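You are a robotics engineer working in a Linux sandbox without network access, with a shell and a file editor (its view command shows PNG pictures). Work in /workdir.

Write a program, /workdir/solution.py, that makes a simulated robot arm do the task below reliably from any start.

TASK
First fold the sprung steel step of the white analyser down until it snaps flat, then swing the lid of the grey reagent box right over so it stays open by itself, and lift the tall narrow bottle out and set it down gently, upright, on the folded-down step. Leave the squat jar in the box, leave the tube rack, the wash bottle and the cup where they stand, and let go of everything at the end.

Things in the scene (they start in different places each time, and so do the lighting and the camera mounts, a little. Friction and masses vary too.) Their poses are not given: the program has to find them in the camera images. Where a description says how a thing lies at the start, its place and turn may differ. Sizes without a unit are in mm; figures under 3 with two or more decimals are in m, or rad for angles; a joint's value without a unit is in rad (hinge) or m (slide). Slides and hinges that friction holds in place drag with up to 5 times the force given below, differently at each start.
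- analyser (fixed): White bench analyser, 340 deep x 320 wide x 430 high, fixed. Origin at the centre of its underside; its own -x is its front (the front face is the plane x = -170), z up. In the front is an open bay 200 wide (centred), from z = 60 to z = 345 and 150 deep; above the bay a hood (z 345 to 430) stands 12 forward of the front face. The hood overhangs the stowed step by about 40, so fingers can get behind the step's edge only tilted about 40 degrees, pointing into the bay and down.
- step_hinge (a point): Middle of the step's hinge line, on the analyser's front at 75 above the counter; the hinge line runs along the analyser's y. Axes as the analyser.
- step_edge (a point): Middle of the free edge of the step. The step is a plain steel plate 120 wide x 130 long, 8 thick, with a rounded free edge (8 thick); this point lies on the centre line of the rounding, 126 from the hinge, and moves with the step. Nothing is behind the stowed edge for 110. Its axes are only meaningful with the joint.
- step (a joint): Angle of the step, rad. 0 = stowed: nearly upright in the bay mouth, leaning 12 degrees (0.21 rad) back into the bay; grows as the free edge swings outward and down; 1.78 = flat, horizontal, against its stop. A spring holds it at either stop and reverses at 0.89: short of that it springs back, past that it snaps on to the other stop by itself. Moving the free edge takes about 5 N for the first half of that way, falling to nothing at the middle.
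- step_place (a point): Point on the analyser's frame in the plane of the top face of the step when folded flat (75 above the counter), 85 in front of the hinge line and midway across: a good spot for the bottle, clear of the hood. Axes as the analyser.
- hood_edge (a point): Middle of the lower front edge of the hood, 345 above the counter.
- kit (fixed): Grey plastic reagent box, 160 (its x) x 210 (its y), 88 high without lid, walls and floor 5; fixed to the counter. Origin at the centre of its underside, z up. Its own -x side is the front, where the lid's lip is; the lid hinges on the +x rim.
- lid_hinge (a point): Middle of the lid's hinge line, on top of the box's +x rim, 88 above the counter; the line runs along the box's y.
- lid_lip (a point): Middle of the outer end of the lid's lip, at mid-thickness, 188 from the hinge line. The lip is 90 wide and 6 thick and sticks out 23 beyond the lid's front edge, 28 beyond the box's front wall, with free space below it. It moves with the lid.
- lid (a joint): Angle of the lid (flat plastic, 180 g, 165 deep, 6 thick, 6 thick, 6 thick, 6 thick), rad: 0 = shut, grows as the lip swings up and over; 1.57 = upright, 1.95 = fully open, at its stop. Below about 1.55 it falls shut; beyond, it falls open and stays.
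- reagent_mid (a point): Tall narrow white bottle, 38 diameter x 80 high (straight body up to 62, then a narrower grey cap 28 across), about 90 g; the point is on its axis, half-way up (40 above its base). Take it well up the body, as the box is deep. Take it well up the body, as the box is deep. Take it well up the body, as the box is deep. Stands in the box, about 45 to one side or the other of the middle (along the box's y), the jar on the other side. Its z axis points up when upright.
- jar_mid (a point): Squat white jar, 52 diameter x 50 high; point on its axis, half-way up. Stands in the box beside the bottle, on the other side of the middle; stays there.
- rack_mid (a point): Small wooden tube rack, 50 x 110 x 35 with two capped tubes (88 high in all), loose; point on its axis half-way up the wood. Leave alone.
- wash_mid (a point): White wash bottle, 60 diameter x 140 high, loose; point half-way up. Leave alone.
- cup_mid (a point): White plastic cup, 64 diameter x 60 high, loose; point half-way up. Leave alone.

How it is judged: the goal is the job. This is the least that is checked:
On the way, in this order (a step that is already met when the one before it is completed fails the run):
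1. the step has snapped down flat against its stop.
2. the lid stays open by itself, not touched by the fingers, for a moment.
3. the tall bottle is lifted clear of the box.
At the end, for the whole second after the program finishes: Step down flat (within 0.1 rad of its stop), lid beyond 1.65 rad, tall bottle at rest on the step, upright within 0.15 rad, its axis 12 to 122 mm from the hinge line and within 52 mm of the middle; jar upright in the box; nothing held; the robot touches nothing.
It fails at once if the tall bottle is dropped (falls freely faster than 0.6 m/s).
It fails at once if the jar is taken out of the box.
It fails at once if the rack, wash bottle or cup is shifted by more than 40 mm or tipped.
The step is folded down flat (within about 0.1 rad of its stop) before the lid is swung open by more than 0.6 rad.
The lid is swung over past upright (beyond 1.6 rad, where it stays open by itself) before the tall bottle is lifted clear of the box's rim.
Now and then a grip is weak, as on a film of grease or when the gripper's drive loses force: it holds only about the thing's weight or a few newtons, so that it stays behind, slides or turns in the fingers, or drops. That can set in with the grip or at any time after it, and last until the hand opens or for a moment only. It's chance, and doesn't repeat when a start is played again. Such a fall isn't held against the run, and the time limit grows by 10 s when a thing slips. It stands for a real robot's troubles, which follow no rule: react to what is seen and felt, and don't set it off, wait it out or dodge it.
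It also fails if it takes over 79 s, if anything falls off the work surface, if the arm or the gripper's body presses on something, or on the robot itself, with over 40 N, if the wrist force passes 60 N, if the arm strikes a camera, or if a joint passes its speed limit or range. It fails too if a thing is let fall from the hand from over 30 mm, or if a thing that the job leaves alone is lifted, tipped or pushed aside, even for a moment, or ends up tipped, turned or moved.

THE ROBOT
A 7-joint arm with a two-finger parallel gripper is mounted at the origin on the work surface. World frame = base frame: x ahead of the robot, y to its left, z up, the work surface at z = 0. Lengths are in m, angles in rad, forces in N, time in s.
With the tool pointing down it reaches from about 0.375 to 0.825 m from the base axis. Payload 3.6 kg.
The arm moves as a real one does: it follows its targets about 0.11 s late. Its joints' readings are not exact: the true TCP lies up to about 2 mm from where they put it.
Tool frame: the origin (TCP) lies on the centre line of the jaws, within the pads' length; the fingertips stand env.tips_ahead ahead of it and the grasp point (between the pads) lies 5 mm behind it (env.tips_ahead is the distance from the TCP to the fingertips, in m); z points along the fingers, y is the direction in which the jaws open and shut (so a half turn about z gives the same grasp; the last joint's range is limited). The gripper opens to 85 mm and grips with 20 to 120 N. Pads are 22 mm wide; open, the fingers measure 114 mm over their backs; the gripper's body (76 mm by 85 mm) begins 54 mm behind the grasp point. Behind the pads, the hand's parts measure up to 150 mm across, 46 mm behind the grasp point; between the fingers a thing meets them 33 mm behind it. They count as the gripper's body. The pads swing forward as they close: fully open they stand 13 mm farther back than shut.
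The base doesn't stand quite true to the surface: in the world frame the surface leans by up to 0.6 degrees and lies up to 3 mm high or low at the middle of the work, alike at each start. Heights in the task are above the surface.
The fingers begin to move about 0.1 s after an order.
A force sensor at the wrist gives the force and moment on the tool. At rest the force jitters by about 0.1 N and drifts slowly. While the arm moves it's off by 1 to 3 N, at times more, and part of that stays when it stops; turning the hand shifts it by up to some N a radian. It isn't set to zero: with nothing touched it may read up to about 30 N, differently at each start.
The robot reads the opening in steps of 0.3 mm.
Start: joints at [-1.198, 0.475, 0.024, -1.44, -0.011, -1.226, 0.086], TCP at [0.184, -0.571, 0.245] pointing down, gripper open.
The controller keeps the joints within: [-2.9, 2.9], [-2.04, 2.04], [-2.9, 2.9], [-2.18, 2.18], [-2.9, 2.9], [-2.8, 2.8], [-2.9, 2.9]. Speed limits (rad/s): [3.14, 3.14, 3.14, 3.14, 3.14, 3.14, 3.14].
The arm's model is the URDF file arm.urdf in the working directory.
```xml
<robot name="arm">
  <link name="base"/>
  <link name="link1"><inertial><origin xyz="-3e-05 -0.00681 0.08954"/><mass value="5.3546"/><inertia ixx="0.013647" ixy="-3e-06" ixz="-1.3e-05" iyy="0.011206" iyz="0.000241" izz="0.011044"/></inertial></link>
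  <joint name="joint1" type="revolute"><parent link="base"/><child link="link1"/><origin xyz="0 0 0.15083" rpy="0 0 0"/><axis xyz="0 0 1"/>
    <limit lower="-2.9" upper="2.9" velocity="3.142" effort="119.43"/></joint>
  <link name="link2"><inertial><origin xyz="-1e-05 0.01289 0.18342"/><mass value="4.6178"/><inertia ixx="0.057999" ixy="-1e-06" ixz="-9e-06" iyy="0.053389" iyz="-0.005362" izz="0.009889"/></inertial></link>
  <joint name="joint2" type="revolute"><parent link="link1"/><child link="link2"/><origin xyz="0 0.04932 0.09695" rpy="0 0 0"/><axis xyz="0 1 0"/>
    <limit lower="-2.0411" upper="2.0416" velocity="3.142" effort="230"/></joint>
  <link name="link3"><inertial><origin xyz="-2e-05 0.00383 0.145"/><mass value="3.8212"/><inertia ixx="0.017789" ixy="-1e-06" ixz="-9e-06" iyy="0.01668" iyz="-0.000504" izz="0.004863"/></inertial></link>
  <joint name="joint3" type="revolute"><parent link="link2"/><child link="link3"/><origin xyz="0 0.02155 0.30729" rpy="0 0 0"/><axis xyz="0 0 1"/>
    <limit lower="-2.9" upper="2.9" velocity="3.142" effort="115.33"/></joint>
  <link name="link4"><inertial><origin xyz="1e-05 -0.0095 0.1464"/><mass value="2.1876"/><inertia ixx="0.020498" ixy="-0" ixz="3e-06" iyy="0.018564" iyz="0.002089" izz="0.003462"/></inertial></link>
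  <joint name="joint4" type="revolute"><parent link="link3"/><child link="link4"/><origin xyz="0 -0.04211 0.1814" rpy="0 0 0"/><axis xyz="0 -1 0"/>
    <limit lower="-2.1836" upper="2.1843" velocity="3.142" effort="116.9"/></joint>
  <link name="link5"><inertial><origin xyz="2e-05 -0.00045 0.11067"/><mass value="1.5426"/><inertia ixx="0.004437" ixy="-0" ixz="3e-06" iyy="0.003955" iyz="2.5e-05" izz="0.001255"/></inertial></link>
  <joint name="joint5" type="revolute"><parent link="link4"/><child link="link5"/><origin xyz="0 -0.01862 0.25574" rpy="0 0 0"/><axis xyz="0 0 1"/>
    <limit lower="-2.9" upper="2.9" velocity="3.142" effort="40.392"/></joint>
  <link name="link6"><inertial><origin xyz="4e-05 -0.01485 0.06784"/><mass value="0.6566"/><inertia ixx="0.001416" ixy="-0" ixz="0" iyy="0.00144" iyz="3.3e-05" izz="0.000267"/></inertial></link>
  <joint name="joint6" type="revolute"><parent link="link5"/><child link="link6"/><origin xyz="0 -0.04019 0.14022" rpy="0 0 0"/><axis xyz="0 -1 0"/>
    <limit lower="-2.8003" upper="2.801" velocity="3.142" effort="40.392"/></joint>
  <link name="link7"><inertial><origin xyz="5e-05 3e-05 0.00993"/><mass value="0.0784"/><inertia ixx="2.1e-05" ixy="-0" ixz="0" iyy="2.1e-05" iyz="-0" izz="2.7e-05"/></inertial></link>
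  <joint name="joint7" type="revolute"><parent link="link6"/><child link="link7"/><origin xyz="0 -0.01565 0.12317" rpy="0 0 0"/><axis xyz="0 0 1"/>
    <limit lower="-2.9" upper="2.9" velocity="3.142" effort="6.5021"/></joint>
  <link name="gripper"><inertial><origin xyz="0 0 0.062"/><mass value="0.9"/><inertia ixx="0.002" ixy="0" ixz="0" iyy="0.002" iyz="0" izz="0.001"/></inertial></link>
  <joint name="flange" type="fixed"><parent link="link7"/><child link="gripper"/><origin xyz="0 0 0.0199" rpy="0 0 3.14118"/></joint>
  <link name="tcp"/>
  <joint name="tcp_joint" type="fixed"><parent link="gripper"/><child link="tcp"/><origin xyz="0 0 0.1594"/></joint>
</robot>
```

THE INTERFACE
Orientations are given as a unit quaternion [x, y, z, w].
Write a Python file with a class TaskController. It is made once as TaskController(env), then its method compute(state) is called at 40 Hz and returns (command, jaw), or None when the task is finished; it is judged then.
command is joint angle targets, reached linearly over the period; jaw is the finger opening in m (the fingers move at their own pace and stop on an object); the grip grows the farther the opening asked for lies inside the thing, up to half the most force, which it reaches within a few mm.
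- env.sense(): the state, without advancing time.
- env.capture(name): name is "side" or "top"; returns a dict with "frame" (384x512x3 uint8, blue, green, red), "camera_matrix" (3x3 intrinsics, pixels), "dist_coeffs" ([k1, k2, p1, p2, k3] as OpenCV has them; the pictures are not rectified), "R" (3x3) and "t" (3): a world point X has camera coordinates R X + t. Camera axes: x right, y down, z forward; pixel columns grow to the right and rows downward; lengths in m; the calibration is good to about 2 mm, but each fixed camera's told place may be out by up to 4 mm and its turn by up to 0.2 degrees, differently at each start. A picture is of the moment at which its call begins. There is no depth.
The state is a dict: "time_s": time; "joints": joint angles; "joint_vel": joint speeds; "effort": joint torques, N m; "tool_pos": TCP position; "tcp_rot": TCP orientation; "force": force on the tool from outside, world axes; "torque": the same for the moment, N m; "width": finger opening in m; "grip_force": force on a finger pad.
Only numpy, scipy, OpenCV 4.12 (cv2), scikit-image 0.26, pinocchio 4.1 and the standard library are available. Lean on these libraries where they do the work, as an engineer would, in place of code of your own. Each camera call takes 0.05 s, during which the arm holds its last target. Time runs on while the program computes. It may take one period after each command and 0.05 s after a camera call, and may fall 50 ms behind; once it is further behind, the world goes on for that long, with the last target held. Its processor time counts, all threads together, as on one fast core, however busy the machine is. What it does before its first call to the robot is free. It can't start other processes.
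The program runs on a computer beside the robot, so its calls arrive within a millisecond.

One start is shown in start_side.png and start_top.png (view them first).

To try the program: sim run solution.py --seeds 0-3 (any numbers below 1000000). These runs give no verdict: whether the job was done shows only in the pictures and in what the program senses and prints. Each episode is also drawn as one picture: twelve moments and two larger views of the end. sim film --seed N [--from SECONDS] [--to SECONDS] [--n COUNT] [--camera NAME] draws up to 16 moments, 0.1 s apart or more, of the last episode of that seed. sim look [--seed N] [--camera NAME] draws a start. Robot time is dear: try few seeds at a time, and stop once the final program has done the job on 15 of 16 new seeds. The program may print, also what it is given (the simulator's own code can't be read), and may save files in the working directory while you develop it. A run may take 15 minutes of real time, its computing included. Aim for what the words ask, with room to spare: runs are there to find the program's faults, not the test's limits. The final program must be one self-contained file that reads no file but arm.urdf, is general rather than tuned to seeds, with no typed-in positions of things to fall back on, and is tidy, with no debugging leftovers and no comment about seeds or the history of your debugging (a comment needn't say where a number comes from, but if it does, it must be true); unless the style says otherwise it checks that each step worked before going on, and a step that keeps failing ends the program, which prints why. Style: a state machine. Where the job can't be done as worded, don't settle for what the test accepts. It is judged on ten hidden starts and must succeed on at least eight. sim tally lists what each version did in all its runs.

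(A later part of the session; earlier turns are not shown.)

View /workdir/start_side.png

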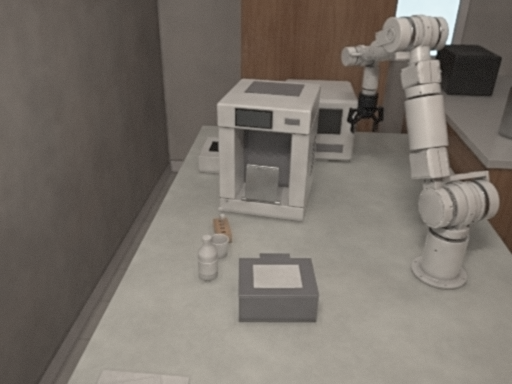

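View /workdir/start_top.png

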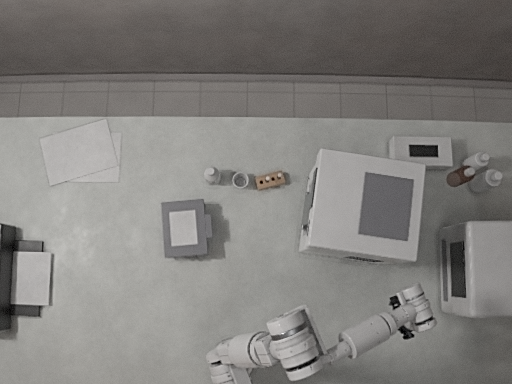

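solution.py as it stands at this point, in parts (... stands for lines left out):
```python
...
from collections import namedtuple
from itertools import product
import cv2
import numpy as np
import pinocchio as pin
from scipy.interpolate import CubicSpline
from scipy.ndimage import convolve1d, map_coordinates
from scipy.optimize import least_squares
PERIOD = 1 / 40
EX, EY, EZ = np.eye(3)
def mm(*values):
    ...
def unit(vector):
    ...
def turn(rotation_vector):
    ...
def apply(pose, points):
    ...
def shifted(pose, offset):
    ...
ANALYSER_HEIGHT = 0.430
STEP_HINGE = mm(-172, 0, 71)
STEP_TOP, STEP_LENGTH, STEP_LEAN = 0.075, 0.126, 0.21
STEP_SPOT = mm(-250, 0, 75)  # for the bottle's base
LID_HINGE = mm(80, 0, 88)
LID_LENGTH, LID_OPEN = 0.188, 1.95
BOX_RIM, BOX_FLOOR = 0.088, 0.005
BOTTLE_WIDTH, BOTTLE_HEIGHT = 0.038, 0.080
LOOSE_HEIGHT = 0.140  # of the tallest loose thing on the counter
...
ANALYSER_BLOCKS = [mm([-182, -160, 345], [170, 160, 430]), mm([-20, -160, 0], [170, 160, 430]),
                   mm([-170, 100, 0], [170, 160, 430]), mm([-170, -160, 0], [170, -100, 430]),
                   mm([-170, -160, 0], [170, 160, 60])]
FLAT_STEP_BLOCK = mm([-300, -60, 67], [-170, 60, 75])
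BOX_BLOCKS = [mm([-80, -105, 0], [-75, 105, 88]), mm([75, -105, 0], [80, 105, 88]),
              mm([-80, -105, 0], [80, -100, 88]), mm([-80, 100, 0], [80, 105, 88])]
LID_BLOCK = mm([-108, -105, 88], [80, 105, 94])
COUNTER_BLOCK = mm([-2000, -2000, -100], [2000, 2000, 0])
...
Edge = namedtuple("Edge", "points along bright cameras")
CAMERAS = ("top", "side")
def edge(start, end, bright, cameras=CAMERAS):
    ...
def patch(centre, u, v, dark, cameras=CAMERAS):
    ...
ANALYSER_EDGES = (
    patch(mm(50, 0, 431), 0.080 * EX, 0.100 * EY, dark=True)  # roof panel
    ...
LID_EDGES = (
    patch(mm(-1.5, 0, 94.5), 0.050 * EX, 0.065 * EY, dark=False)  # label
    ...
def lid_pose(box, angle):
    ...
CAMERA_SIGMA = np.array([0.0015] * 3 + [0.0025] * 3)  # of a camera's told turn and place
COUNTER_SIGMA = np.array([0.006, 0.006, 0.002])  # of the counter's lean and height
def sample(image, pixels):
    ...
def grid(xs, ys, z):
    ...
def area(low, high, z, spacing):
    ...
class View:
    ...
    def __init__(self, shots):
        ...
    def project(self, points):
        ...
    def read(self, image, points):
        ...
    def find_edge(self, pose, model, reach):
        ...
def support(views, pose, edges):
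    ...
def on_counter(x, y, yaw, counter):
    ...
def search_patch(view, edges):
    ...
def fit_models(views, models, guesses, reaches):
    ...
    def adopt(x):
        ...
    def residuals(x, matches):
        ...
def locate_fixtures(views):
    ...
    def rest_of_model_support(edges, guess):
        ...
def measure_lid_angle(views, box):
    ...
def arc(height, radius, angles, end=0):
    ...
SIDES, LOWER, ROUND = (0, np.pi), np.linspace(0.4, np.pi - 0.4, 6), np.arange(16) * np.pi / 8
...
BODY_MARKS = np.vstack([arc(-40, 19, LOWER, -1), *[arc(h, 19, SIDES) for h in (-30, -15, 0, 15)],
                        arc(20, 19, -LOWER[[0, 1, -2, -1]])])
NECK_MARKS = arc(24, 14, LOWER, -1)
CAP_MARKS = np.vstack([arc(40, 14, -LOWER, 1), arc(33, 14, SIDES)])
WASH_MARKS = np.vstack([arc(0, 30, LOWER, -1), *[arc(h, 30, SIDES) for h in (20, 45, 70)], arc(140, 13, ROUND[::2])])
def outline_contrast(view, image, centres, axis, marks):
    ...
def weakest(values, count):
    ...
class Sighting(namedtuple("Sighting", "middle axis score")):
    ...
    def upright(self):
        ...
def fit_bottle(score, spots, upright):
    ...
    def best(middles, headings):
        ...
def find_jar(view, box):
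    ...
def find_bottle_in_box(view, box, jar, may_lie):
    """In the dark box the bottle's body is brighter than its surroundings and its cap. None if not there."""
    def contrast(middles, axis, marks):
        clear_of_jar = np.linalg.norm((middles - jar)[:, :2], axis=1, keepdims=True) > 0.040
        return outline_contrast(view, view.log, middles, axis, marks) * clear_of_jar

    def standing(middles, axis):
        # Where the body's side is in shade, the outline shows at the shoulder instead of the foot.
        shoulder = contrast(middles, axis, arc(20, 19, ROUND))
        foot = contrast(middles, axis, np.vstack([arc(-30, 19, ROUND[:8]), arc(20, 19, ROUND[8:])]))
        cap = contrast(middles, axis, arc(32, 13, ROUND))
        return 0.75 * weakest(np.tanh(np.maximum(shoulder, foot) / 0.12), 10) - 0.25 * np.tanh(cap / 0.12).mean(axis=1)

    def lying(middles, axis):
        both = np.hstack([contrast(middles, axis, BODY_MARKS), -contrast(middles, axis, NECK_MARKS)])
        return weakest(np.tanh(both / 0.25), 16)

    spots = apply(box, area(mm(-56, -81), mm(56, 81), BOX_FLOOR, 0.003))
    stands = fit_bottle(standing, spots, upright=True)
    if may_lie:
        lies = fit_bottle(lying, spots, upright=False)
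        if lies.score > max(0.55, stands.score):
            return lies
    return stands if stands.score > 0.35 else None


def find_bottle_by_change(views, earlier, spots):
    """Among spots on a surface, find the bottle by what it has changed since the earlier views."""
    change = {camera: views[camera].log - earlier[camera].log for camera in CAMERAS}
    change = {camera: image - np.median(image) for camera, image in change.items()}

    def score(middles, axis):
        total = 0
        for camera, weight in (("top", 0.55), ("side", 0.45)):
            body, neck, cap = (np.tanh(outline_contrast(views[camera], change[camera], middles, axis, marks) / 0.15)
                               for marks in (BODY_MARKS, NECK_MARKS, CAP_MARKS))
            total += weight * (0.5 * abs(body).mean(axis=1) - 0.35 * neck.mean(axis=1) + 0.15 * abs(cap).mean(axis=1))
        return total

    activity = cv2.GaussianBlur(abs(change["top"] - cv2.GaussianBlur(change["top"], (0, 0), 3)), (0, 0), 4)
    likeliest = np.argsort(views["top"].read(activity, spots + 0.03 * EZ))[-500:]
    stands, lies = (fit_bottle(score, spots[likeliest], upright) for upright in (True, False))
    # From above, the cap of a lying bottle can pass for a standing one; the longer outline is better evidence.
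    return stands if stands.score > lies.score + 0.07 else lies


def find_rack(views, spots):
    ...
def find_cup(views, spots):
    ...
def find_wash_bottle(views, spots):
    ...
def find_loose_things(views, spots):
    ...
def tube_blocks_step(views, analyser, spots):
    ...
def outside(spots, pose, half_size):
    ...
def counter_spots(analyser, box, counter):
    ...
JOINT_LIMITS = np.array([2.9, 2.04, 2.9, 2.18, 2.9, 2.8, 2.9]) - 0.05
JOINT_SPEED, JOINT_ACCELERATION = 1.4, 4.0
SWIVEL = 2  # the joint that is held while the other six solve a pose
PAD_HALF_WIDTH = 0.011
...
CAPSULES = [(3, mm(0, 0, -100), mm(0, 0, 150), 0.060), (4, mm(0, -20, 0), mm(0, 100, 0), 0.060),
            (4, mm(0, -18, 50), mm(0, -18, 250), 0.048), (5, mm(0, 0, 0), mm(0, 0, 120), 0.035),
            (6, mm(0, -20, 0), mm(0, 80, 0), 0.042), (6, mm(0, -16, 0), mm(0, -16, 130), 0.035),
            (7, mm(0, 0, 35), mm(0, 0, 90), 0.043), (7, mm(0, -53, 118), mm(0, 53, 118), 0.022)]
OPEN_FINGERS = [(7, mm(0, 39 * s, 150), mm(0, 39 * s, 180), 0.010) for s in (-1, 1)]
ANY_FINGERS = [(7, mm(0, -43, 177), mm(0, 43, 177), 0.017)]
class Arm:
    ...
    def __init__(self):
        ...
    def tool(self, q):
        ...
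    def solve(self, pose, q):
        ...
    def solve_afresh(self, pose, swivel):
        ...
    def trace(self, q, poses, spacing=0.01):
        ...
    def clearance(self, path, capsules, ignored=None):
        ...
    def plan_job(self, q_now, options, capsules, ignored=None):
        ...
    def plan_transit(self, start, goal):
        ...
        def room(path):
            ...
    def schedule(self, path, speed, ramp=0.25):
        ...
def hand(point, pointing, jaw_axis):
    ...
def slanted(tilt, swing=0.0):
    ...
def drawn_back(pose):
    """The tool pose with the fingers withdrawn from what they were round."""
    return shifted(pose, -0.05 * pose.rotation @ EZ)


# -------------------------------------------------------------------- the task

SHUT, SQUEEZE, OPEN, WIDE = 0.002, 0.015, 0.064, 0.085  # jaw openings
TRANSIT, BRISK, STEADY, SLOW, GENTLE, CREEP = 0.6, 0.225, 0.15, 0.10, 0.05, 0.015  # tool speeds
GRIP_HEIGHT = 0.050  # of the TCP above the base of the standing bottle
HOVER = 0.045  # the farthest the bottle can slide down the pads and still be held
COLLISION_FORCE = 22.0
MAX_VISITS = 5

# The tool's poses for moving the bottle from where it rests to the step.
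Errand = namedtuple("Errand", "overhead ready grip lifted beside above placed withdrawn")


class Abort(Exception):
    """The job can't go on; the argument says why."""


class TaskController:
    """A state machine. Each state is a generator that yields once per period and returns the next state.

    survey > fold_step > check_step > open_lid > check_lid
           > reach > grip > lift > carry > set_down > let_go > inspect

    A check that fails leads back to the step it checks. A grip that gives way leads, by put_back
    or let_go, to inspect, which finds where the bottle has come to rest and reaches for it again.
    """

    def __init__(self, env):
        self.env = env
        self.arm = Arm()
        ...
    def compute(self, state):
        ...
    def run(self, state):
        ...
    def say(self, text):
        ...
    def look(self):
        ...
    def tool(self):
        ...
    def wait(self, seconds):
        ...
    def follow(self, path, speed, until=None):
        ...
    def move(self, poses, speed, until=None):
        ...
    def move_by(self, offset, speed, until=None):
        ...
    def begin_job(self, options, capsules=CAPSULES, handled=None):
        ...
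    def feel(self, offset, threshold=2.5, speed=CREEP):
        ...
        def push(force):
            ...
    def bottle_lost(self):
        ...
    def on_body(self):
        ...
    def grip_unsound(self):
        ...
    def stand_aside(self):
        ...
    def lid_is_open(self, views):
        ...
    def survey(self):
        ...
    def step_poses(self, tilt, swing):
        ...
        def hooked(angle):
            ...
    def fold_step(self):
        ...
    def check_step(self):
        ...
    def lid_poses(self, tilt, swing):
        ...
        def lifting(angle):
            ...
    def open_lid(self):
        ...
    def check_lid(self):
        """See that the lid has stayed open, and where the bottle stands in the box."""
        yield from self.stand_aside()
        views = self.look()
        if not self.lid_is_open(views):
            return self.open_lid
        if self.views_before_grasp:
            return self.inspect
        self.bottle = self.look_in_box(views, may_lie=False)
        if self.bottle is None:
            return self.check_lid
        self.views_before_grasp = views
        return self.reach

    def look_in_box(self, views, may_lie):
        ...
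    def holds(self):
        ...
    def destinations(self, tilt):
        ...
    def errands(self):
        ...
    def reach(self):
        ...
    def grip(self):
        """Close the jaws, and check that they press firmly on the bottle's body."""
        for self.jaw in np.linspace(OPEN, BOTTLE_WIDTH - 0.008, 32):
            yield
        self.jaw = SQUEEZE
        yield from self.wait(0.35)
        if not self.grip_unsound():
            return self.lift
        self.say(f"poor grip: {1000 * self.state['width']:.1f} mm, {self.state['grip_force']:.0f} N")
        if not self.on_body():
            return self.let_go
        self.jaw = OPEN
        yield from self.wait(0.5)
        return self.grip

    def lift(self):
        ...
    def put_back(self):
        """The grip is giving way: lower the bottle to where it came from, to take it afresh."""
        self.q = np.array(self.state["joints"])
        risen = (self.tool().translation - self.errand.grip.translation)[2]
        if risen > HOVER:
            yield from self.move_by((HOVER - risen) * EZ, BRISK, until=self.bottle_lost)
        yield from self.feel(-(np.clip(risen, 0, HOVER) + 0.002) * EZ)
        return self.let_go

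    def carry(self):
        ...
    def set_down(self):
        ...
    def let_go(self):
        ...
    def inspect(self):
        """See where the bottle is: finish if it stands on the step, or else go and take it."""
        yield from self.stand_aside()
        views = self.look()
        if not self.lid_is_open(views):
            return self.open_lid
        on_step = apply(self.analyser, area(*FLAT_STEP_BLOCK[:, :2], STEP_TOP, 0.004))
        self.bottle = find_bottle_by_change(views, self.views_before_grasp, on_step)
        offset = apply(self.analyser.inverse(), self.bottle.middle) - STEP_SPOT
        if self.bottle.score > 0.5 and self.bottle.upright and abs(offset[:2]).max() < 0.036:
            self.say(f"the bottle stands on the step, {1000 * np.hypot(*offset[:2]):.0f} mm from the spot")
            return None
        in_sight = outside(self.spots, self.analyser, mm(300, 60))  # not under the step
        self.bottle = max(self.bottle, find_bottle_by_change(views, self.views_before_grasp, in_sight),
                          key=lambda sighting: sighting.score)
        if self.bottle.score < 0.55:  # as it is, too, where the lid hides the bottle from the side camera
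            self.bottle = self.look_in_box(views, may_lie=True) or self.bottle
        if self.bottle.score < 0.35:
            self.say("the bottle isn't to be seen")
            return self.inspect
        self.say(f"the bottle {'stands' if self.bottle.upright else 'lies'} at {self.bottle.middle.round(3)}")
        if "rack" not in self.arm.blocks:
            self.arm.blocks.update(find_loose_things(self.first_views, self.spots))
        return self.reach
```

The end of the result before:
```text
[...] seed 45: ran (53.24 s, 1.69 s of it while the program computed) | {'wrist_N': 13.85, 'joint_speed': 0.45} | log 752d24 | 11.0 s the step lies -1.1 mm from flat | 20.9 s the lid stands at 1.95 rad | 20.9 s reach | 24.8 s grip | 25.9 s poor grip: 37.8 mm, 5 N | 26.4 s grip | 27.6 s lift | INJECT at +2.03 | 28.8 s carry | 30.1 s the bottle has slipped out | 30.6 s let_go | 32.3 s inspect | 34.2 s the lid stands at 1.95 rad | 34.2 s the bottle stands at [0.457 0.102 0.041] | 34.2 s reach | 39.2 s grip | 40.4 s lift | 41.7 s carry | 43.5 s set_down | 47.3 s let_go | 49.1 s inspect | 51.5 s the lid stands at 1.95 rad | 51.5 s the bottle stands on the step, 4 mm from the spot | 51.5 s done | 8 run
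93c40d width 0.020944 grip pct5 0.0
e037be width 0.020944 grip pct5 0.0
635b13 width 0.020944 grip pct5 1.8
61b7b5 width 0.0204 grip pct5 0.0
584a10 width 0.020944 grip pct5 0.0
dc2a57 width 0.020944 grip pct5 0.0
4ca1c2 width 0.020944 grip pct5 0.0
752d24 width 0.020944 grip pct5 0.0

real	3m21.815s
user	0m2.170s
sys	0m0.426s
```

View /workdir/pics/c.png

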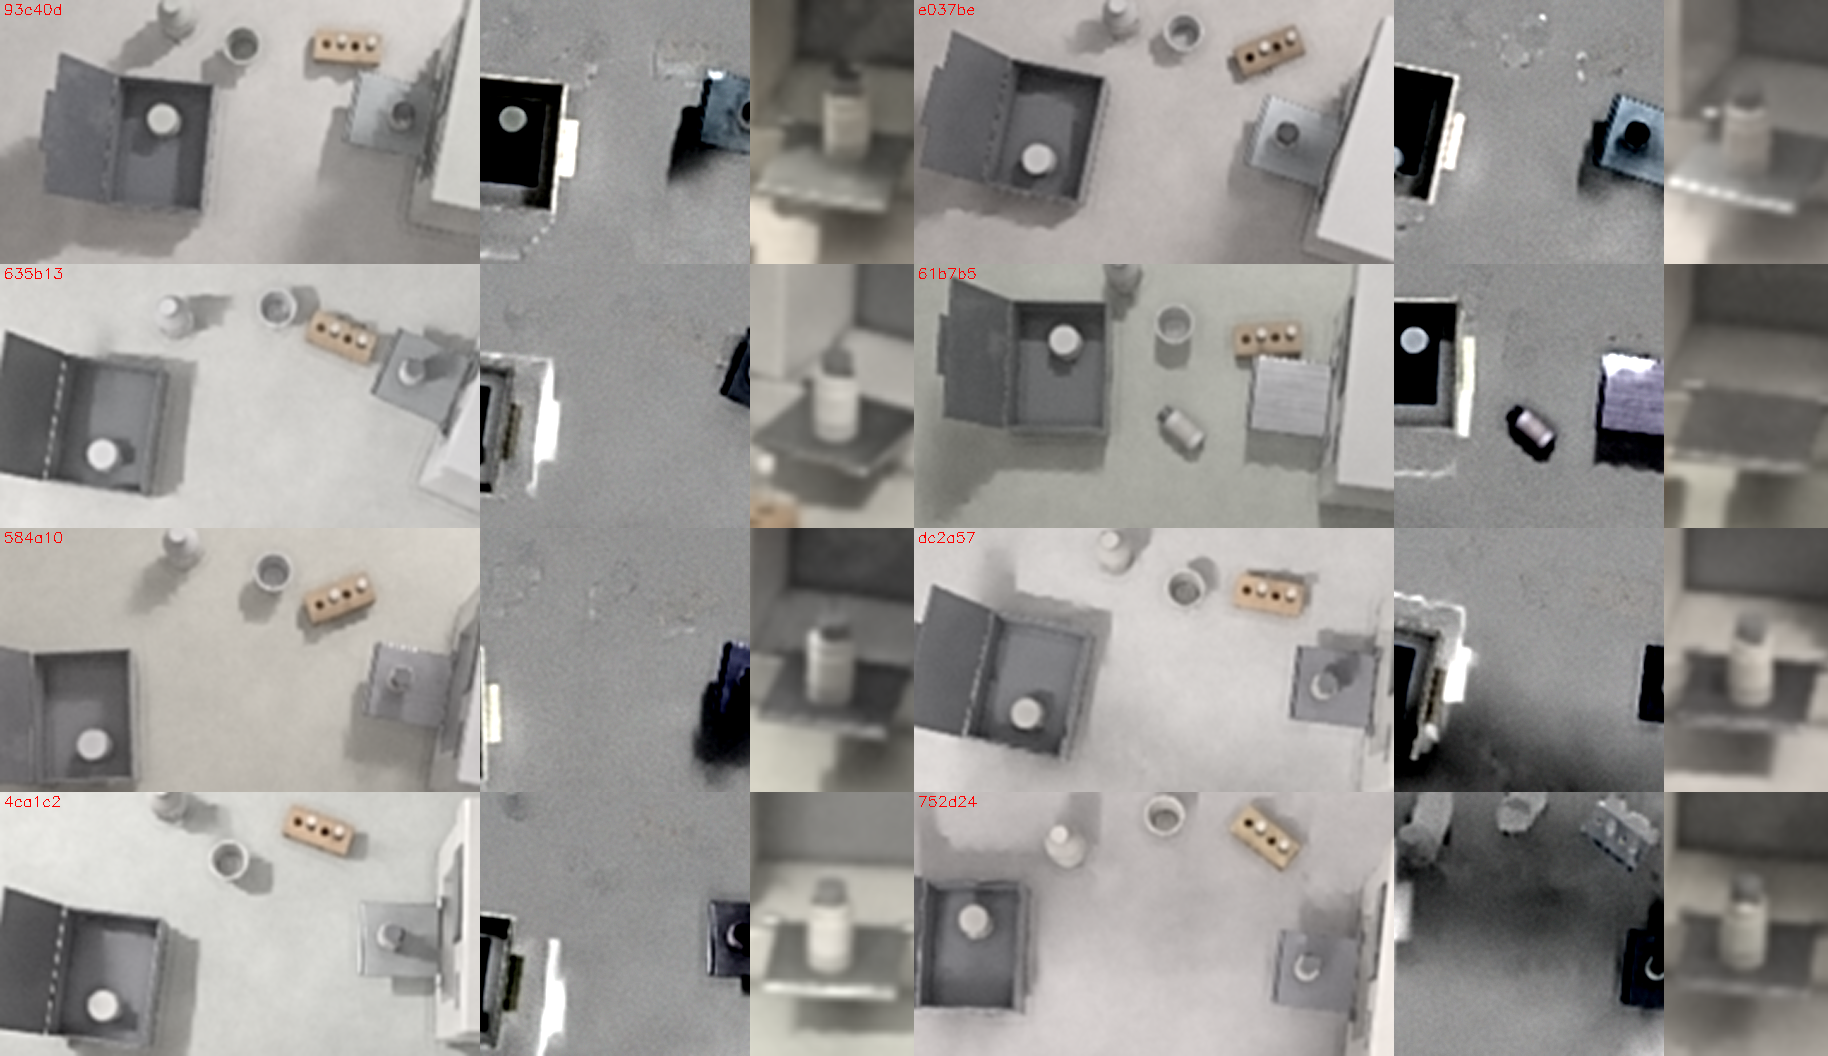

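```bash
cd /workdir; python3 - <<'E'
s=open('solution.py').read()
def rep(a,b,n=1):
    global s
    assert s.count(a)==n,(a,s.count(a))
    s=s.replace(a,b)
def between(a,b,new):
    global s
    i=s.index(a); j=s.index(b,i) if b else len(s)
    s=s[:i]+new+s[j:]
between("        self.bottle = max(self.bottle, find_bottle_by_change","            self.say(\"the bottle isn't",'''        on_counter = find_bottle_by_change(views, self.views_before_grasp, in_sight)
        in_box = self.look_in_box(views, may_lie=True)
        self.bottle = max(self.bottle, on_counter, in_box, key=lambda sighting: sighting.score)
        if self.bottle.score < SEEN:
''')
s=s.replace("on_counter = find_bottle","fallen = find_bottle").replace("max(self.bottle, on_counter, in_box","max(self.bottle, fallen, in_box")
rep("    return stands if stands.score > 0.35 else None","    return stands")
rep(" and its cap. None if not there."," and its cap.")
rep("        if self.bottle is None:\n            return self.check_lid","        if self.bottle.score < SEEN:\n            return self.check_lid")
rep("keepdims=True) > 0.040","keepdims=True) > 0.042")
rep("COLLISION_FORCE = 22.0","SEEN = 0.35  # the least score of a sighting to act on\nCOLLISION_FORCE = 22.0")
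rep("""        yield from self.feel(-(np.clip(risen, 0, HOVER) + 0.002) * EZ)
        return self.let_go
""","""        yield from self.feel(-(np.clip(risen, 0, HOVER) + 0.002) * EZ)
        return self.loosen if self.on_body() else self.let_go
""")
rep("""        if not self.on_body():
            return self.let_go
        self.jaw = OPEN
        yield from self.wait(0.5)
        return self.grip
""","""        return self.loosen if self.on_body() else self.let_go

    def loosen(self):
        \"\"\"Open the jaws round the resting bottle, to grip it again.\"\"\"
        self.jaw = OPEN
        yield from self.wait(0.5)
        if (yield from self.feel(self.errand.grip.translation - self.arm.tool(self.q).translation, 6, GENTLE)):
            return self.let_go
        return self.grip
""")
rep("""A grip that gives way leads, by put_back
    or let_go, to inspect, which finds where the bottle has come to rest and reaches for it again.""","""A weak grip is taken afresh (put_back,
    loosen); if the bottle is lost, inspect finds where it has come to rest and reach starts again.""")
open('solution.py','w').write(s)
E
cat solution.py; awk 'length>120' solution.py
```

```text
"""Fold the analyser's step down, open the reagent box and stand its tall bottle on the step.

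Lengths are in m and angles in rad; a list passed to mm() is in mm.
"""
from collections import namedtuple
from itertools import product

import cv2
import numpy as np
import pinocchio as pin
from scipy.interpolate import CubicSpline
from scipy.ndimage import convolve1d, map_coordinates
from scipy.optimize import least_squares

PERIOD = 1 / 40
EX, EY, EZ = np.eye(3)


def mm(*values):
    return np.array(values, float) / 1000


def unit(vector):
    return vector / np.linalg.norm(vector, axis=-1, keepdims=True)


def turn(rotation_vector):
    return pin.exp3(np.asarray(rotation_vector, float))


def apply(pose, points):
    return points @ pose.rotation.T + pose.translation


def shifted(pose, offset):
    return pin.SE3(pose.rotation, pose.translation + offset)


# ------------------------------------------------------------------ the things

ANALYSER_HEIGHT = 0.430
STEP_HINGE = mm(-172, 0, 71)
STEP_TOP, STEP_LENGTH, STEP_LEAN = 0.075, 0.126, 0.21
STEP_SPOT = mm(-250, 0, 75)  # for the bottle's base
LID_HINGE = mm(80, 0, 88)
LID_LENGTH, LID_OPEN = 0.188, 1.95
BOX_RIM, BOX_FLOOR = 0.088, 0.005
BOTTLE_WIDTH, BOTTLE_HEIGHT = 0.038, 0.080
LOOSE_HEIGHT = 0.140  # of the tallest loose thing on the counter

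# Solid blocks as (lowest corner, highest corner).
ANALYSER_BLOCKS = [mm([-182, -160, 345], [170, 160, 430]), mm([-20, -160, 0], [170, 160, 430]),
                   mm([-170, 100, 0], [170, 160, 430]), mm([-170, -160, 0], [170, -100, 430]),
                   mm([-170, -160, 0], [170, 160, 60])]
FLAT_STEP_BLOCK = mm([-300, -60, 67], [-170, 60, 75])
BOX_BLOCKS = [mm([-80, -105, 0], [-75, 105, 88]), mm([75, -105, 0], [80, 105, 88]),
              mm([-80, -105, 0], [80, -100, 88]), mm([-80, 100, 0], [80, 105, 88])]
LID_BLOCK = mm([-108, -105, 88], [80, 105, 94])
COUNTER_BLOCK = mm([-2000, -2000, -100], [2000, 2000, 0])

# Points along a visible edge, its direction, the direction of its brighter side, and who sees it.
Edge = namedtuple("Edge", "points along bright cameras")
CAMERAS = ("top", "side")


def edge(start, end, bright, cameras=CAMERAS):
    along = unit(end - start)
    count = max(2, int(np.linalg.norm(end - start) / 0.008))
    return Edge(np.linspace(start + 0.005 * along, end - 0.005 * along, count), along, bright, cameras)


def patch(centre, u, v, dark, cameras=CAMERAS):
    """The edges of a dark or light rectangle with half-sides u and v."""
    return [edge(centre + a - b, centre + a + b, unit(a) if dark else -unit(a), cameras)
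            for a, b in ((u, v), (-u, v), (v, u), (-v, u))]


# Each model begins with the four edges of a horizontal patch, by which it is first found.
ANALYSER_EDGES = (
    patch(mm(50, 0, 431), 0.080 * EX, 0.100 * EY, dark=True)  # roof panel
    + patch(mm(-183, 32, 387), 0.065 * EY, 0.032 * EZ, dark=True, cameras=["side"])  # display
    + patch(mm(-183, -98, 387), 0.025 * EY, 0.010 * EZ, dark=True, cameras=["side"])  # name plate
    + [edge(mm(-170, 100 * s, 200), mm(-170, 100 * s, 320), s * EY, ["side"]) for s in (-1, 1)])  # bay
LID_EDGES = (
    patch(mm(-1.5, 0, 94.5), 0.050 * EX, 0.065 * EY, dark=False)  # label
    + [edge(mm(-85, 105 * s, 94), mm(80, 105 * s, 94), s * EY) for s in (-1, 1)]
    + [edge(mm(-85, 50 * s, 94), mm(-85, 105 * s, 94), -EX, ["side"]) for s in (-1, 1)]
    + [edge(mm(-108, -45, 94), mm(-108, 45, 94), -EX, ["side"]),  # lip
       edge(mm(80, -105, 94), mm(80, 105, 94), EX, ["top"])])


def lid_pose(box, angle):
    """Where the lid's points, given as for the shut lid, lie at an opening angle."""
    rotation = turn(angle * EY)
    return box * pin.SE3(rotation, LID_HINGE - rotation @ LID_HINGE)


# ---------------------------------------------------------------------- vision

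CAMERA_SIGMA = np.array([0.0015] * 3 + [0.0025] * 3)  # of a camera's told turn and place
COUNTER_SIGMA = np.array([0.006, 0.006, 0.002])  # of the counter's lean and height


def sample(image, pixels):
    return map_coordinates(image, [pixels[..., 1], pixels[..., 0]], order=1, mode="nearest")


def grid(xs, ys, z):
    return np.stack(np.broadcast_arrays(xs, ys[:, None], z), axis=-1)


def area(low, high, z, spacing):
    """A list of points that covers a level rectangle."""
    return grid(*[np.arange(a, b + spacing / 2, spacing) for a, b in zip(low, high)], z).reshape(-1, 3)


class View:
    """The mean of a few pictures from one camera, with its calibration."""

    def __init__(self, shots):
        self.matrix = np.array(shots[0]["camera_matrix"], float)
        self.distortion = np.array(shots[0]["dist_coeffs"], float)
        self.pose = pin.SE3(np.array(shots[0]["R"], float), np.array(shots[0]["t"], float))
        self.eye = self.pose.inverse().translation
        self.colour = np.mean([shot["frame"] for shot in shots], axis=0, dtype=np.float32)
        self.grey = self.colour.mean(axis=2)
        self.log = np.log(self.grey + 10)
        self.error = np.zeros(6)

    def project(self, points):
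        seen = (apply(self.pose, points) + self.error[3:]) @ turn(self.error[:3]).T
        x, y = seen[..., 0] / seen[..., 2], seen[..., 1] / seen[..., 2]
        k1, k2, p1, p2, k3 = self.distortion
        r2 = x * x + y * y
        radial = 1 + r2 * (k1 + r2 * (k2 + r2 * k3))
        bent = np.stack([x * radial + 2 * p1 * x * y + p2 * (r2 + 2 * x * x),
                         y * radial + 2 * p2 * x * y + p1 * (r2 + 2 * y * y)], axis=-1)
        return bent * np.diag(self.matrix)[:2] + self.matrix[:2, 2]

    def read(self, image, points):
        """The values of an image from this camera at world points."""
        return sample(image, self.project(points))

    def find_edge(self, pose, model, reach):
        """Look up to `reach` pixels across a model edge: (model points, pixels, normals) where it shows."""
        points = apply(pose, model.points)
        pixels = self.project(points)
        along, bright = (self.project(points + 0.001 * pose.rotation @ d) - pixels
                         for d in (model.along, model.bright))
        normals = unit(along[:, ::-1] * [1, -1])
        normals *= np.sign((normals * bright).sum(axis=1, keepdims=True))
        steps = np.arange(-reach, reach + 0.01, 0.25)
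        line, half = pixels[:, None] + steps[:, None] * normals[:, None], 0.75 * normals[:, None]
        rise = sample(self.grey, line + half) - sample(self.grey, line - half)
        best, peak = rise.argmax(axis=1), rise.max(axis=1)
        weight = np.clip(rise - 0.6 * peak[:, None], 0, None) * (abs(steps - steps[best, None]) < 1.6)
        offset = weight @ steps / (weight.sum(axis=1) + 1e-9)
        found = (peak > 5) & (best > 0) & (best < len(steps) - 1)
        return model.points[found], (pixels + offset[:, None] * normals)[found], normals[found]


def support(views, pose, edges):
    """The share of the model's edges that the pictures show."""
    return np.mean([len(views[camera].find_edge(pose, e, 2)[0]) / len(e.points)
                    for e in edges for camera in e.cameras])


def on_counter(x, y, yaw, counter):
    """Pose of a thing on a counter with the given (lean about x, lean about y, height)."""
    lean = turn([counter[0], counter[1], 0])
    height = counter[2] + counter[0] * y - counter[1] * (x - 0.5)
    return pin.SE3(lean @ turn(yaw * EZ), np.array([x, y, height]))


def search_patch(view, edges):
    """Search the arm's reach for a horizontal patch: the two (x, y, yaw) of its owner that fit it."""
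    cell, border = 0.005, 28
    centre = np.vstack([e.points for e in edges]).mean(axis=0)
    xs, ys = np.arange(0.1, 1.05, cell), np.arange(-0.9, 0.9, cell)
    image = cv2.GaussianBlur(view.read(view.log, grid(xs, ys, centre[2])), (0, 0), 1)
    slope = np.stack(np.gradient(image)[::-1])
    slope /= np.linalg.norm(slope, axis=0) + 0.03
    rows, columns = len(ys) - 2 * border, len(xs) - 2 * border
    peaks = []
    for yaw in np.radians(np.arange(0, 180, 5)):
        rotation, sides = turn(yaw * EZ), []
        for e in edges:
            across = np.tensordot((rotation @ e.bright)[:2].astype(np.float32), slope, 1)
            cells = np.round((e.points[::2] - centre) @ rotation.T / cell).astype(int) + border
            sides.append(sum(across[j:j + rows, i:i + columns] for i, j, _ in cells) / len(cells))
        score = np.minimum.reduce(sides) + sum(sides) / 4
        j, i = np.unravel_index(score.argmax(), score.shape)
        peaks.append((score[j, i], xs[i + border], ys[j + border], yaw))
    _, x, y, yaw = max(peaks)
    return [[*([x, y] - (turn(a * EZ) @ centre)[:2]), a] for a in (yaw, yaw + np.pi)]


def fit_models(views, models, guesses, reaches):
    """Fit things to their edges in both views, along with the cameras' errors and the counter's lean.

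    Leaves the errors in the views, and returns the things' poses and the counter's.
    """
    def adopt(x):
        views["top"].error, views["side"].error = x[:12].reshape(2, 6) * CAMERA_SIGMA
        return [on_counter(*p, x[12:15] * COUNTER_SIGMA) for p in [*x[15:].reshape(-1, 3), (0, 0, 0)]]

    def residuals(x, matches):
        poses = adopt(x)
        misses = [((views[camera].project(apply(poses[i], points)) - pixels) * normals).sum(axis=1)
                  for i, camera, points, pixels, normals in matches]
        return np.concatenate(misses + [0.7 * x[:15]])

    x = np.concatenate([np.zeros(15), *guesses])
    scale = np.concatenate([np.ones(15)] + [[0.003, 0.003, 0.02]] * len(models))
    for reach in reaches:
        poses, matches = adopt(x), []
        for (i, edges), camera in product(enumerate(models), CAMERAS):
            found = [views[camera].find_edge(poses[i], e, reach) for e in edges if camera in e.cameras]
            matches.append((i, camera, *map(np.vstack, zip(*found))))
        x = least_squares(residuals, x, args=(matches,), loss="soft_l1", f_scale=0.7,
                          x_scale=scale, max_nfev=12).x
    return adopt(x)


def locate_fixtures(views):
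    """Poses of the analyser, the shut box and the counter, or None if the pictures don't bear them out."""
    def rest_of_model_support(edges, guess):
        return support(views, fit_models(views, [edges[:4]], [guess], [5])[0], edges[4:])

    models = [ANALYSER_EDGES, LID_EDGES]
    pairs = [search_patch(views["top"], edges[:4]) for edges in models]
    guesses = [max(pair, key=lambda guess: rest_of_model_support(edges, guess))
               for edges, pair in zip(models, pairs)]
    poses = fit_models(views, models, guesses, [5, 3, 2])
    return poses if all(support(views, p, edges) > 0.55 for p, edges in zip(poses, models)) else None


def measure_lid_angle(views, box):
    """The angle at which the lid's label shows in the side view, or None."""
    view, angles = views["side"], np.arange(0, LID_OPEN + 0.1, 0.01)
    points = np.vstack([e.points for e in LID_EDGES[:4]])
    inward = np.vstack([np.tile(0.003 * e.bright, (len(e.points), 1)) for e in LID_EDGES[:4]])
    contrast = []
    for angle in angles:
        inner, outer = view.read(view.log, apply(lid_pose(box, angle), points + [inward, -inward]))
        contrast.append(np.clip(inner - outer, -0.3, 0.3).mean())
    return angles[np.argmax(contrast)] if max(contrast) > 0.08 else None


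def arc(height, radius, angles, end=0):
    """Outline marks on a round thing: rows of (height, radius, angle, -1 or 1 if on an end face).

    Angles 0 and pi lie on its two sides as a camera sees it, and pi / 2 towards its base.
    """
    return np.array([(height / 1000, radius / 1000, angle, end) for angle in angles])


SIDES, LOWER, ROUND = (0, np.pi), np.linspace(0.4, np.pi - 0.4, 6), np.arange(16) * np.pi / 8
# The bottle's heights count from its middle.
BODY_MARKS = np.vstack([arc(-40, 19, LOWER, -1), *[arc(h, 19, SIDES) for h in (-30, -15, 0, 15)],
                        arc(20, 19, -LOWER[[0, 1, -2, -1]])])
NECK_MARKS = arc(24, 14, LOWER, -1)
CAP_MARKS = np.vstack([arc(40, 14, -LOWER, 1), arc(33, 14, SIDES)])
WASH_MARKS = np.vstack([arc(0, 30, LOWER, -1), *[arc(h, 30, SIDES) for h in (20, 45, 70)], arc(140, 13, ROUND[::2])])


def outline_contrast(view, image, centres, axis, marks):
    """How much brighter the image is just inside each mark than just outside, for each centre."""
    height, radius, angle, end = marks.T[..., None]
    sight = view.eye - centres[:, None]
    sideways = unit(np.cross(axis, sight))
    baseward = np.cross(sideways, axis) * np.sign(sight @ axis)[..., None]
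    radial = np.cos(angle) * sideways + np.sin(angle) * baseward
    points, outward = centres[:, None] + height * axis + radius * radial, 0.003 * (radial + end * axis)
    return view.read(image, points - outward) - view.read(image, points + outward)


def weakest(values, count):
    """Each row's mean over its lowest values: high only where an outline shows nearly all round."""
    return np.sort(values, axis=1)[:, :count].mean(axis=1)


class Sighting(namedtuple("Sighting", "middle axis score")):
    """The middle of the bottle, its axis from base to cap, and how well that fits the pictures."""

    @property
    def upright(self):
        return self.axis[2] > 0.5


def fit_bottle(score, spots, upright):
    """Maximise score(middles, axis) for the bottle standing or lying on spots of a level surface."""
    def best(middles, headings):
        axes = [EZ] if upright else [turn(heading * EZ) @ EX for heading in headings]
        scores = np.array([score(middles, axis) for axis in axes])
        i, j = np.unravel_index(scores.argmax(), scores.shape)
        return Sighting(middles[j], axes[i], scores[i, j]), headings[i]

    rough, heading = best(spots + (BOTTLE_HEIGHT if upright else BOTTLE_WIDTH) / 2 * EZ, np.arange(20) * np.pi / 10)
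    return best(rough.middle + area(mm(-5, -5), mm(5, 5), 0, 0.001), heading + np.linspace(-0.2, 0.2, 9))[0]


def find_jar(view, box):
    """The middle of the jar's top."""
    spots = apply(box, area(mm(-50, -76), mm(50, 76), BOX_FLOOR + 0.050, 0.002))
    contrast = outline_contrast(view, view.log, spots, EZ, arc(0, 26, ROUND))
    return spots[np.tanh(contrast / 0.3).mean(axis=1).argmax()]


def find_bottle_in_box(view, box, jar, may_lie):
    """In the dark box the bottle's body is brighter than its surroundings and its cap."""
    def contrast(middles, axis, marks):
        clear_of_jar = np.linalg.norm((middles - jar)[:, :2], axis=1, keepdims=True) > 0.042
        return outline_contrast(view, view.log, middles, axis, marks) * clear_of_jar

    def standing(middles, axis):
        # Where the body's side is in shade, the outline shows at the shoulder instead of the foot.
        shoulder = contrast(middles, axis, arc(20, 19, ROUND))
        foot = contrast(middles, axis, np.vstack([arc(-30, 19, ROUND[:8]), arc(20, 19, ROUND[8:])]))
        cap = contrast(middles, axis, arc(32, 13, ROUND))
        return 0.75 * weakest(np.tanh(np.maximum(shoulder, foot) / 0.12), 10) - 0.25 * np.tanh(cap / 0.12).mean(axis=1)
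< truncated lines 322-697 >
..."width"] < SQUEEZE + 0.006

    def on_body(self):
        return abs(self.state["width"] - BOTTLE_WIDTH) < 0.004

    def grip_unsound(self):
        return not self.on_body() or self.state["grip_force"] < 30

    def stand_aside(self):
        """Take the arm out of the cameras' view of the box and the step, always to the same posture."""
        if self.q_aside is None:
            bearing = np.arctan2(self.box.translation[1], self.box.translation[0]) + 0.55
            pose = pin.SE3(turn(bearing * EZ), np.zeros(3)) * shifted(slanted(0), mm(420, 0, 330))
            yield from self.begin_job([(0, [pose])])
            self.q_aside = self.q
        else:
            yield from self.follow(self.arm.plan_transit(self.q, self.q_aside), TRANSIT)
        self.jaw = OPEN
        yield from self.wait(0.5)

    def lid_is_open(self, views):
        angle = measure_lid_angle(views, self.box)
        if angle is None:
            return False
        self.say(f"the lid stands at {angle:.2f} rad")
        self.arm.blocks["lid"] = (lid_pose(self.box, angle), LID_BLOCK)
        return angle > 1.7

    # States

    def survey(self):
        """Find the analyser and the box, and lift the hand above them."""
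        views = self.look()
        found = locate_fixtures(views)
        yield from self.move_by(max(0.01, ANALYSER_HEIGHT + 0.06 - self.tool().translation[2]) * EZ, TRANSIT)
        if found is None:
            return self.survey
        self.analyser, self.box, self.counter = found
        self.first_views = views
        self.spots = counter_spots(self.analyser, self.box, self.counter)
        if tube_blocks_step(views, self.analyser, self.spots):
            raise Abort("a tube stands where the step must go, and its rack is not to be moved")
        self.arm.blocks = {f"analyser {i}": (self.analyser, b) for i, b in enumerate(ANALYSER_BLOCKS)}
        self.arm.blocks.update({f"box {i}": (self.box, b) for i, b in enumerate(BOX_BLOCKS)})
        self.arm.blocks.update(counter=(self.counter, COUNTER_BLOCK), step=(self.analyser, FLAT_STEP_BLOCK),
                               lid=(self.box, LID_BLOCK))
        return self.fold_step

    def step_poses(self, tilt, swing):
        """Ready, in behind the step's edge, hooked, along its arc past the snap, over the flat step."""
        base = slanted(tilt, swing)
        pointing = base.rotation @ EZ
        upper_face = np.cross(pointing, base.rotation @ EY)

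        def hooked(angle):
            step_edge = STEP_HINGE + turn((STEP_LEAN - angle) * EY) @ (STEP_LENGTH * EZ)
            # The fingers slide out as they pull, so that friction helps them and can't wedge the step.
            overlap = np.interp(angle, [-0.2, 0.7], [0.037, 0.017])
            return shifted(base, step_edge + (PAD_HALF_WIDTH + 0.004) * upper_face
                           + (overlap - self.env.tips_ahead) * pointing)

        behind = shifted(hooked(-0.1), 0.006 * upper_face)
        over_step = shifted(base, STEP_HINGE - 0.065 * EX + 0.030 * EZ - self.env.tips_ahead * pointing)
        poses = [shifted(behind, -0.10 * pointing), behind, *map(hooked, np.linspace(0, 1.2, 11)), over_step]
        return [self.analyser * pose for pose in poses]

    def fold_step(self):
        """Hook the shut fingers behind the step and draw it out until it snaps down."""
        self.jaw = SHUT
        poses = yield from self.begin_job(
            [(abs(swing) + abs(tilt - 0.87), self.step_poses(tilt, swing))
             for tilt, swing in product((0.87, 0.78), (0, 0.2, -0.2, 0.4, -0.4))])
        yield from self.move(poses[1:2], STEADY)
        yield from self.move(poses[2:3], GENTLE)
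        yield from self.move(poses[3:-1], SLOW)
        yield from self.move(poses[-1:], SLOW)
        return self.check_step

    def check_step(self):
        """Feel for the step's top face where it should now lie."""
        touch = yield from self.feel(-0.033 * EZ)
        yield from self.move_by(0.09 * EZ - 0.02 * self.analyser.rotation @ EX, BRISK)
        if touch is None:
            return self.fold_step
        corners = apply(touch, np.array([[s * PAD_HALF_WIDTH, 0, self.env.tips_ahead] for s in (-1, 1)]))
        error = apply(self.analyser.inverse(), corners)[:, 2].min() - STEP_TOP
        self.say(f"the step lies {1000 * error:+.1f} mm from flat")
        if error > 0.006:
            raise Abort("something under the step holds it up, and the loose things are not to be moved")
        return self.open_lid

    def lid_poses(self, tilt, swing):
        """Ready, in front of the lip, under it, along its arc past upright, and back from the lid."""
        base = slanted(tilt, swing)
        pointing = base.rotation @ EZ
        upper_face = np.cross(pointing, base.rotation @ EY)
        reach = 0.017 / pointing[0]  # along the fingers, from the lip's end to the fingertips

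        def lifting(angle):
            outward = turn(angle * EY) @ -EX
            if angle < np.arctan2(-pointing[2], pointing[0]):  # the lip rides on the fingers' face
                tip = LID_LENGTH * outward + reach * pointing
            else:  # the fingertips push the lid's underside
                tip = (LID_LENGTH - reach * np.hypot(*pointing[::2])) * outward + reach * pointing[1] * EY
            return shifted(base, LID_HINGE + tip - PAD_HALF_WIDTH * upper_face - self.env.tips_ahead * pointing)

        under = shifted(lifting(0), -0.016 * EZ)
        before = shifted(under, -0.035 * EX)
        arc = [lifting(angle) for angle in np.linspace(0, 1.84, 19)]
        poses = [shifted(before, 0.11 * EZ), before, under, *arc, shifted(arc[-1], mm(-50, 0, 50))]
        return [self.box * pose for pose in poses]

    def open_lid(self):
        """Put the shut fingers under the lip and push the lid over."""
        self.jaw = SHUT
        poses = yield from self.begin_job(
            [(abs(swing) + 2 * abs(tilt - 0.75), self.lid_poses(tilt, swing))
             for tilt, swing in product((0.75, 0.65, 0.55), (0, 0.2, -0.2, 0.35, -0.35))], handled="lid")
        yield from self.move(poses[1:2], BRISK)
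        yield from self.move(poses[2:3], SLOW)
        yield from self.move(poses[3:5], GENTLE)
        yield from self.move(poses[5:-1], STEADY)
        yield from self.move(poses[-1:], BRISK)
        self.arm.blocks["lid"] = (lid_pose(self.box, 1.84), LID_BLOCK)
        return self.check_lid

    def check_lid(self):
        """See that the lid has stayed open, and where the bottle stands in the box."""
        yield from self.stand_aside()
        views = self.look()
        if not self.lid_is_open(views):
            return self.open_lid
        if self.views_before_grasp:
            return self.inspect
        self.bottle = self.look_in_box(views, may_lie=False)
        if self.bottle.score < SEEN:
            return self.check_lid
        self.views_before_grasp = views
        return self.reach

    def look_in_box(self, views, may_lie):
        jar = find_jar(views["top"], self.box)
        self.arm.blocks["jar"] = (pin.SE3(self.box.rotation, jar), mm([-24, -24, -50], [24, 24, 0]))
        return find_bottle_in_box(views["top"], self.box, jar, may_lie)

    def holds(self):
        """Ways to hold the bottle: (cost, pose of its base, the hand's tilt from its axis, TCP in its frame)."""
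        middle, axis, _ = self.bottle
        base = middle - BOTTLE_HEIGHT / 2 * axis
        if self.bottle.upright:
            stances = [*product([0], np.arange(-4, 4) * np.pi / 8), *product([0.6], np.arange(-3, 3) * np.pi / 3)]
            return [(0.5 * abs(swing) + 3 * tilt, pin.SE3(self.box.rotation @ turn((np.pi / 2 + swing) * EZ), base),
                     tilt, GRIP_HEIGHT * EZ) for tilt, swing in stances]
        rest = pin.SE3(np.column_stack([-EZ, np.cross(EZ, axis), axis]), base)
        return [(0.5 * tilt, rest, tilt, mm(-5, 0, 45 if tilt < 1.5 else 36)) for tilt in (0.8, 1.05, 1.3, 1.57, 1.9, 2.25)]

    def destinations(self, tilt):
        """Where a bottle held at this tilt can be put: (cost, pose of its base, offset to come in from)."""
        found = []
        if tilt < 1.5:
            # Coming in from the robot's side keeps the bottle from passing over the loose things.
            robot_side = np.sign(self.analyser.inverse().translation[1])
            way_in = self.analyser.rotation @ mm(-110, 75 * robot_side, 8)
            found += [(0, self.analyser * pin.SE3(turn(swing * EZ), STEP_SPOT), way_in)
                      for swing in ((0, 0.6, -0.6, 1.2, -1.2) if tilt else (np.pi / 2, -np.pi / 2))]
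        if tilt > 1.2:  # too awkward, perhaps, to stand up in one go: lay it on the open counter first
            spot = (apply(self.box, mm(-80, 0, 19)) + apply(self.analyser, mm(-290, 0, 19))) / 2
            spot[:2] *= np.clip(0.5 / np.linalg.norm(spot[:2]), 0.9, 1.1)
            for heading in (0, 0.8, -0.8):
                axis = turn(heading * EZ) @ EX
                rest = pin.SE3(np.column_stack([-EZ, np.cross(EZ, axis), axis]), spot - BOTTLE_HEIGHT / 2 * axis)
                found.append((3, rest, 0.1 * EZ))
        return found

    def errands(self):
        """The ways to move the bottle, as (cost, Errand)."""
        in_box = len(outside(self.bottle.middle[None], self.box, mm(80, 105))) == 0
        height = (BOX_RIM + HOVER if in_box else LOOSE_HEIGHT + 0.01) + GRIP_HEIGHT
        options = []
        for cost, rest, tilt, point in self.holds():
            hold = shifted(slanted(tilt), point)
            grip = rest * hold
            ready = drawn_back(grip)
            overhead = shifted(ready, max(0, LOOSE_HEIGHT + 0.02 - ready.translation[2]) * EZ)
            lifted = shifted(grip, max(0.05, height - grip.translation[2]) * EZ)
            for extra, destination, way_in in self.destinations(tilt):
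                placed = destination * hold
                above = shifted(placed, HOVER * EZ)
                turning = np.linalg.norm(pin.log3(placed.rotation.T @ grip.rotation))
                options.append((cost + extra + 0.4 * turning, Errand(
                    overhead, ready, grip, lifted, shifted(above, way_in), above, placed, drawn_back(placed))))
        return options

    def reach(self):
        """Bring the open jaws round the bottle."""
        self.jaw = OPEN
        self.errand = Errand(*(yield from self.begin_job(self.errands(), CAPSULES + OPEN_FINGERS)))
        yield from self.move([self.errand.ready], STEADY)
        if (yield from self.feel(self.errand.grip.translation - self.errand.ready.translation, 6, GENTLE)):
            self.say("the fingers met something on the way in")
            return self.let_go
        return self.grip

    def grip(self):
        """Close the jaws, and check that they press firmly on the bottle's body."""
        for self.jaw in np.linspace(OPEN, BOTTLE_WIDTH - 0.008, 32):
            yield
        self.jaw = SQUEEZE
        yield from self.wait(0.35)
        if not self.grip_unsound():
            return self.lift
        self.say(f"poor grip: {1000 * self.state['width']:.1f} mm, {self.state['grip_force']:.0f} N")
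        return self.loosen if self.on_body() else self.let_go

    def loosen(self):
        """Open the jaws round the resting bottle, to grip it again."""
        self.jaw = OPEN
        yield from self.wait(0.5)
        if (yield from self.feel(self.errand.grip.translation - self.arm.tool(self.q).translation, 6, GENTLE)):
            return self.let_go
        return self.grip

    def lift(self):
        """Raise the bottle straight up, watching the grip."""
        if (yield from self.move([self.errand.lifted], STEADY, until=self.grip_unsound)):
            return self.put_back
        return self.carry

    def put_back(self):
        """The grip is giving way: lower the bottle to where it came from, to take it afresh."""
        self.q = np.array(self.state["joints"])
        risen = (self.tool().translation - self.errand.grip.translation)[2]
        if risen > HOVER:
            yield from self.move_by((HOVER - risen) * EZ, BRISK, until=self.bottle_lost)
        yield from self.feel(-(np.clip(risen, 0, HOVER) + 0.002) * EZ)
        return self.loosen if self.on_body() else self.let_go

    def carry(self):
        """Take the bottle to above its place."""
        if (yield from self.move([self.errand.beside, self.errand.above], BRISK, until=self.bottle_lost)):
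            self.say("the bottle has slipped out")
            yield from self.wait(0.4)
            return self.let_go
        return self.set_down

    def set_down(self):
        """Lower the bottle until it is borne."""
        # A weak grip slides before it presses, so the way down ends a little past the expected height.
        if not (yield from self.feel(-(HOVER + 0.006) * EZ)):
            self.say("no support was felt under the bottle")
        return self.let_go

    def let_go(self):
        """Open the jaws and draw the hand back along its fingers, and up."""
        self.jaw = OPEN
        yield from self.wait(0.55)
        back = self.arm.trace(self.q, [drawn_back(self.arm.tool(self.q))])
        if back is not None:
            yield from self.follow(back, SLOW)
        # High enough to clear the loose things, and the bottle if it stands on the step.
        rise = STEP_TOP + BOTTLE_HEIGHT + 0.05 - self.arm.tool(self.q).translation[2]
        yield from self.move_by(max(0.01, rise) * EZ, BRISK)
        return self.inspect

    def inspect(self):
        """See where the bottle is: finish if it stands on the step, or else go and take it."""
        yield from self.stand_aside()
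        views = self.look()
        if not self.lid_is_open(views):
            return self.open_lid
        on_step = apply(self.analyser, area(*FLAT_STEP_BLOCK[:, :2], STEP_TOP, 0.004))
        self.bottle = find_bottle_by_change(views, self.views_before_grasp, on_step)
        offset = apply(self.analyser.inverse(), self.bottle.middle) - STEP_SPOT
        if self.bottle.score > 0.5 and self.bottle.upright and abs(offset[:2]).max() < 0.036:
            self.say(f"the bottle stands on the step, {1000 * np.hypot(*offset[:2]):.0f} mm from the spot")
            return None
        in_sight = outside(self.spots, self.analyser, mm(300, 60))  # not under the step
        fallen = find_bottle_by_change(views, self.views_before_grasp, in_sight)
        in_box = self.look_in_box(views, may_lie=True)
        self.bottle = max(self.bottle, fallen, in_box, key=lambda sighting: sighting.score)
        if self.bottle.score < SEEN:
            self.say("the bottle isn't to be seen")
            return self.inspect
        self.say(f"the bottle {'stands' if self.bottle.upright else 'lies'} at {self.bottle.middle.round(3)}")
        if "rack" not in self.arm.blocks:
            self.arm.blocks.update(find_loose_things(self.first_views, self.spots))
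        return self.reach
        return [(0.5 * tilt, rest, tilt, mm(-5, 0, 45 if tilt < 1.5 else 36)) for tilt in (0.8, 1.05, 1.3, 1.57, 1.9, 2.25)]
```

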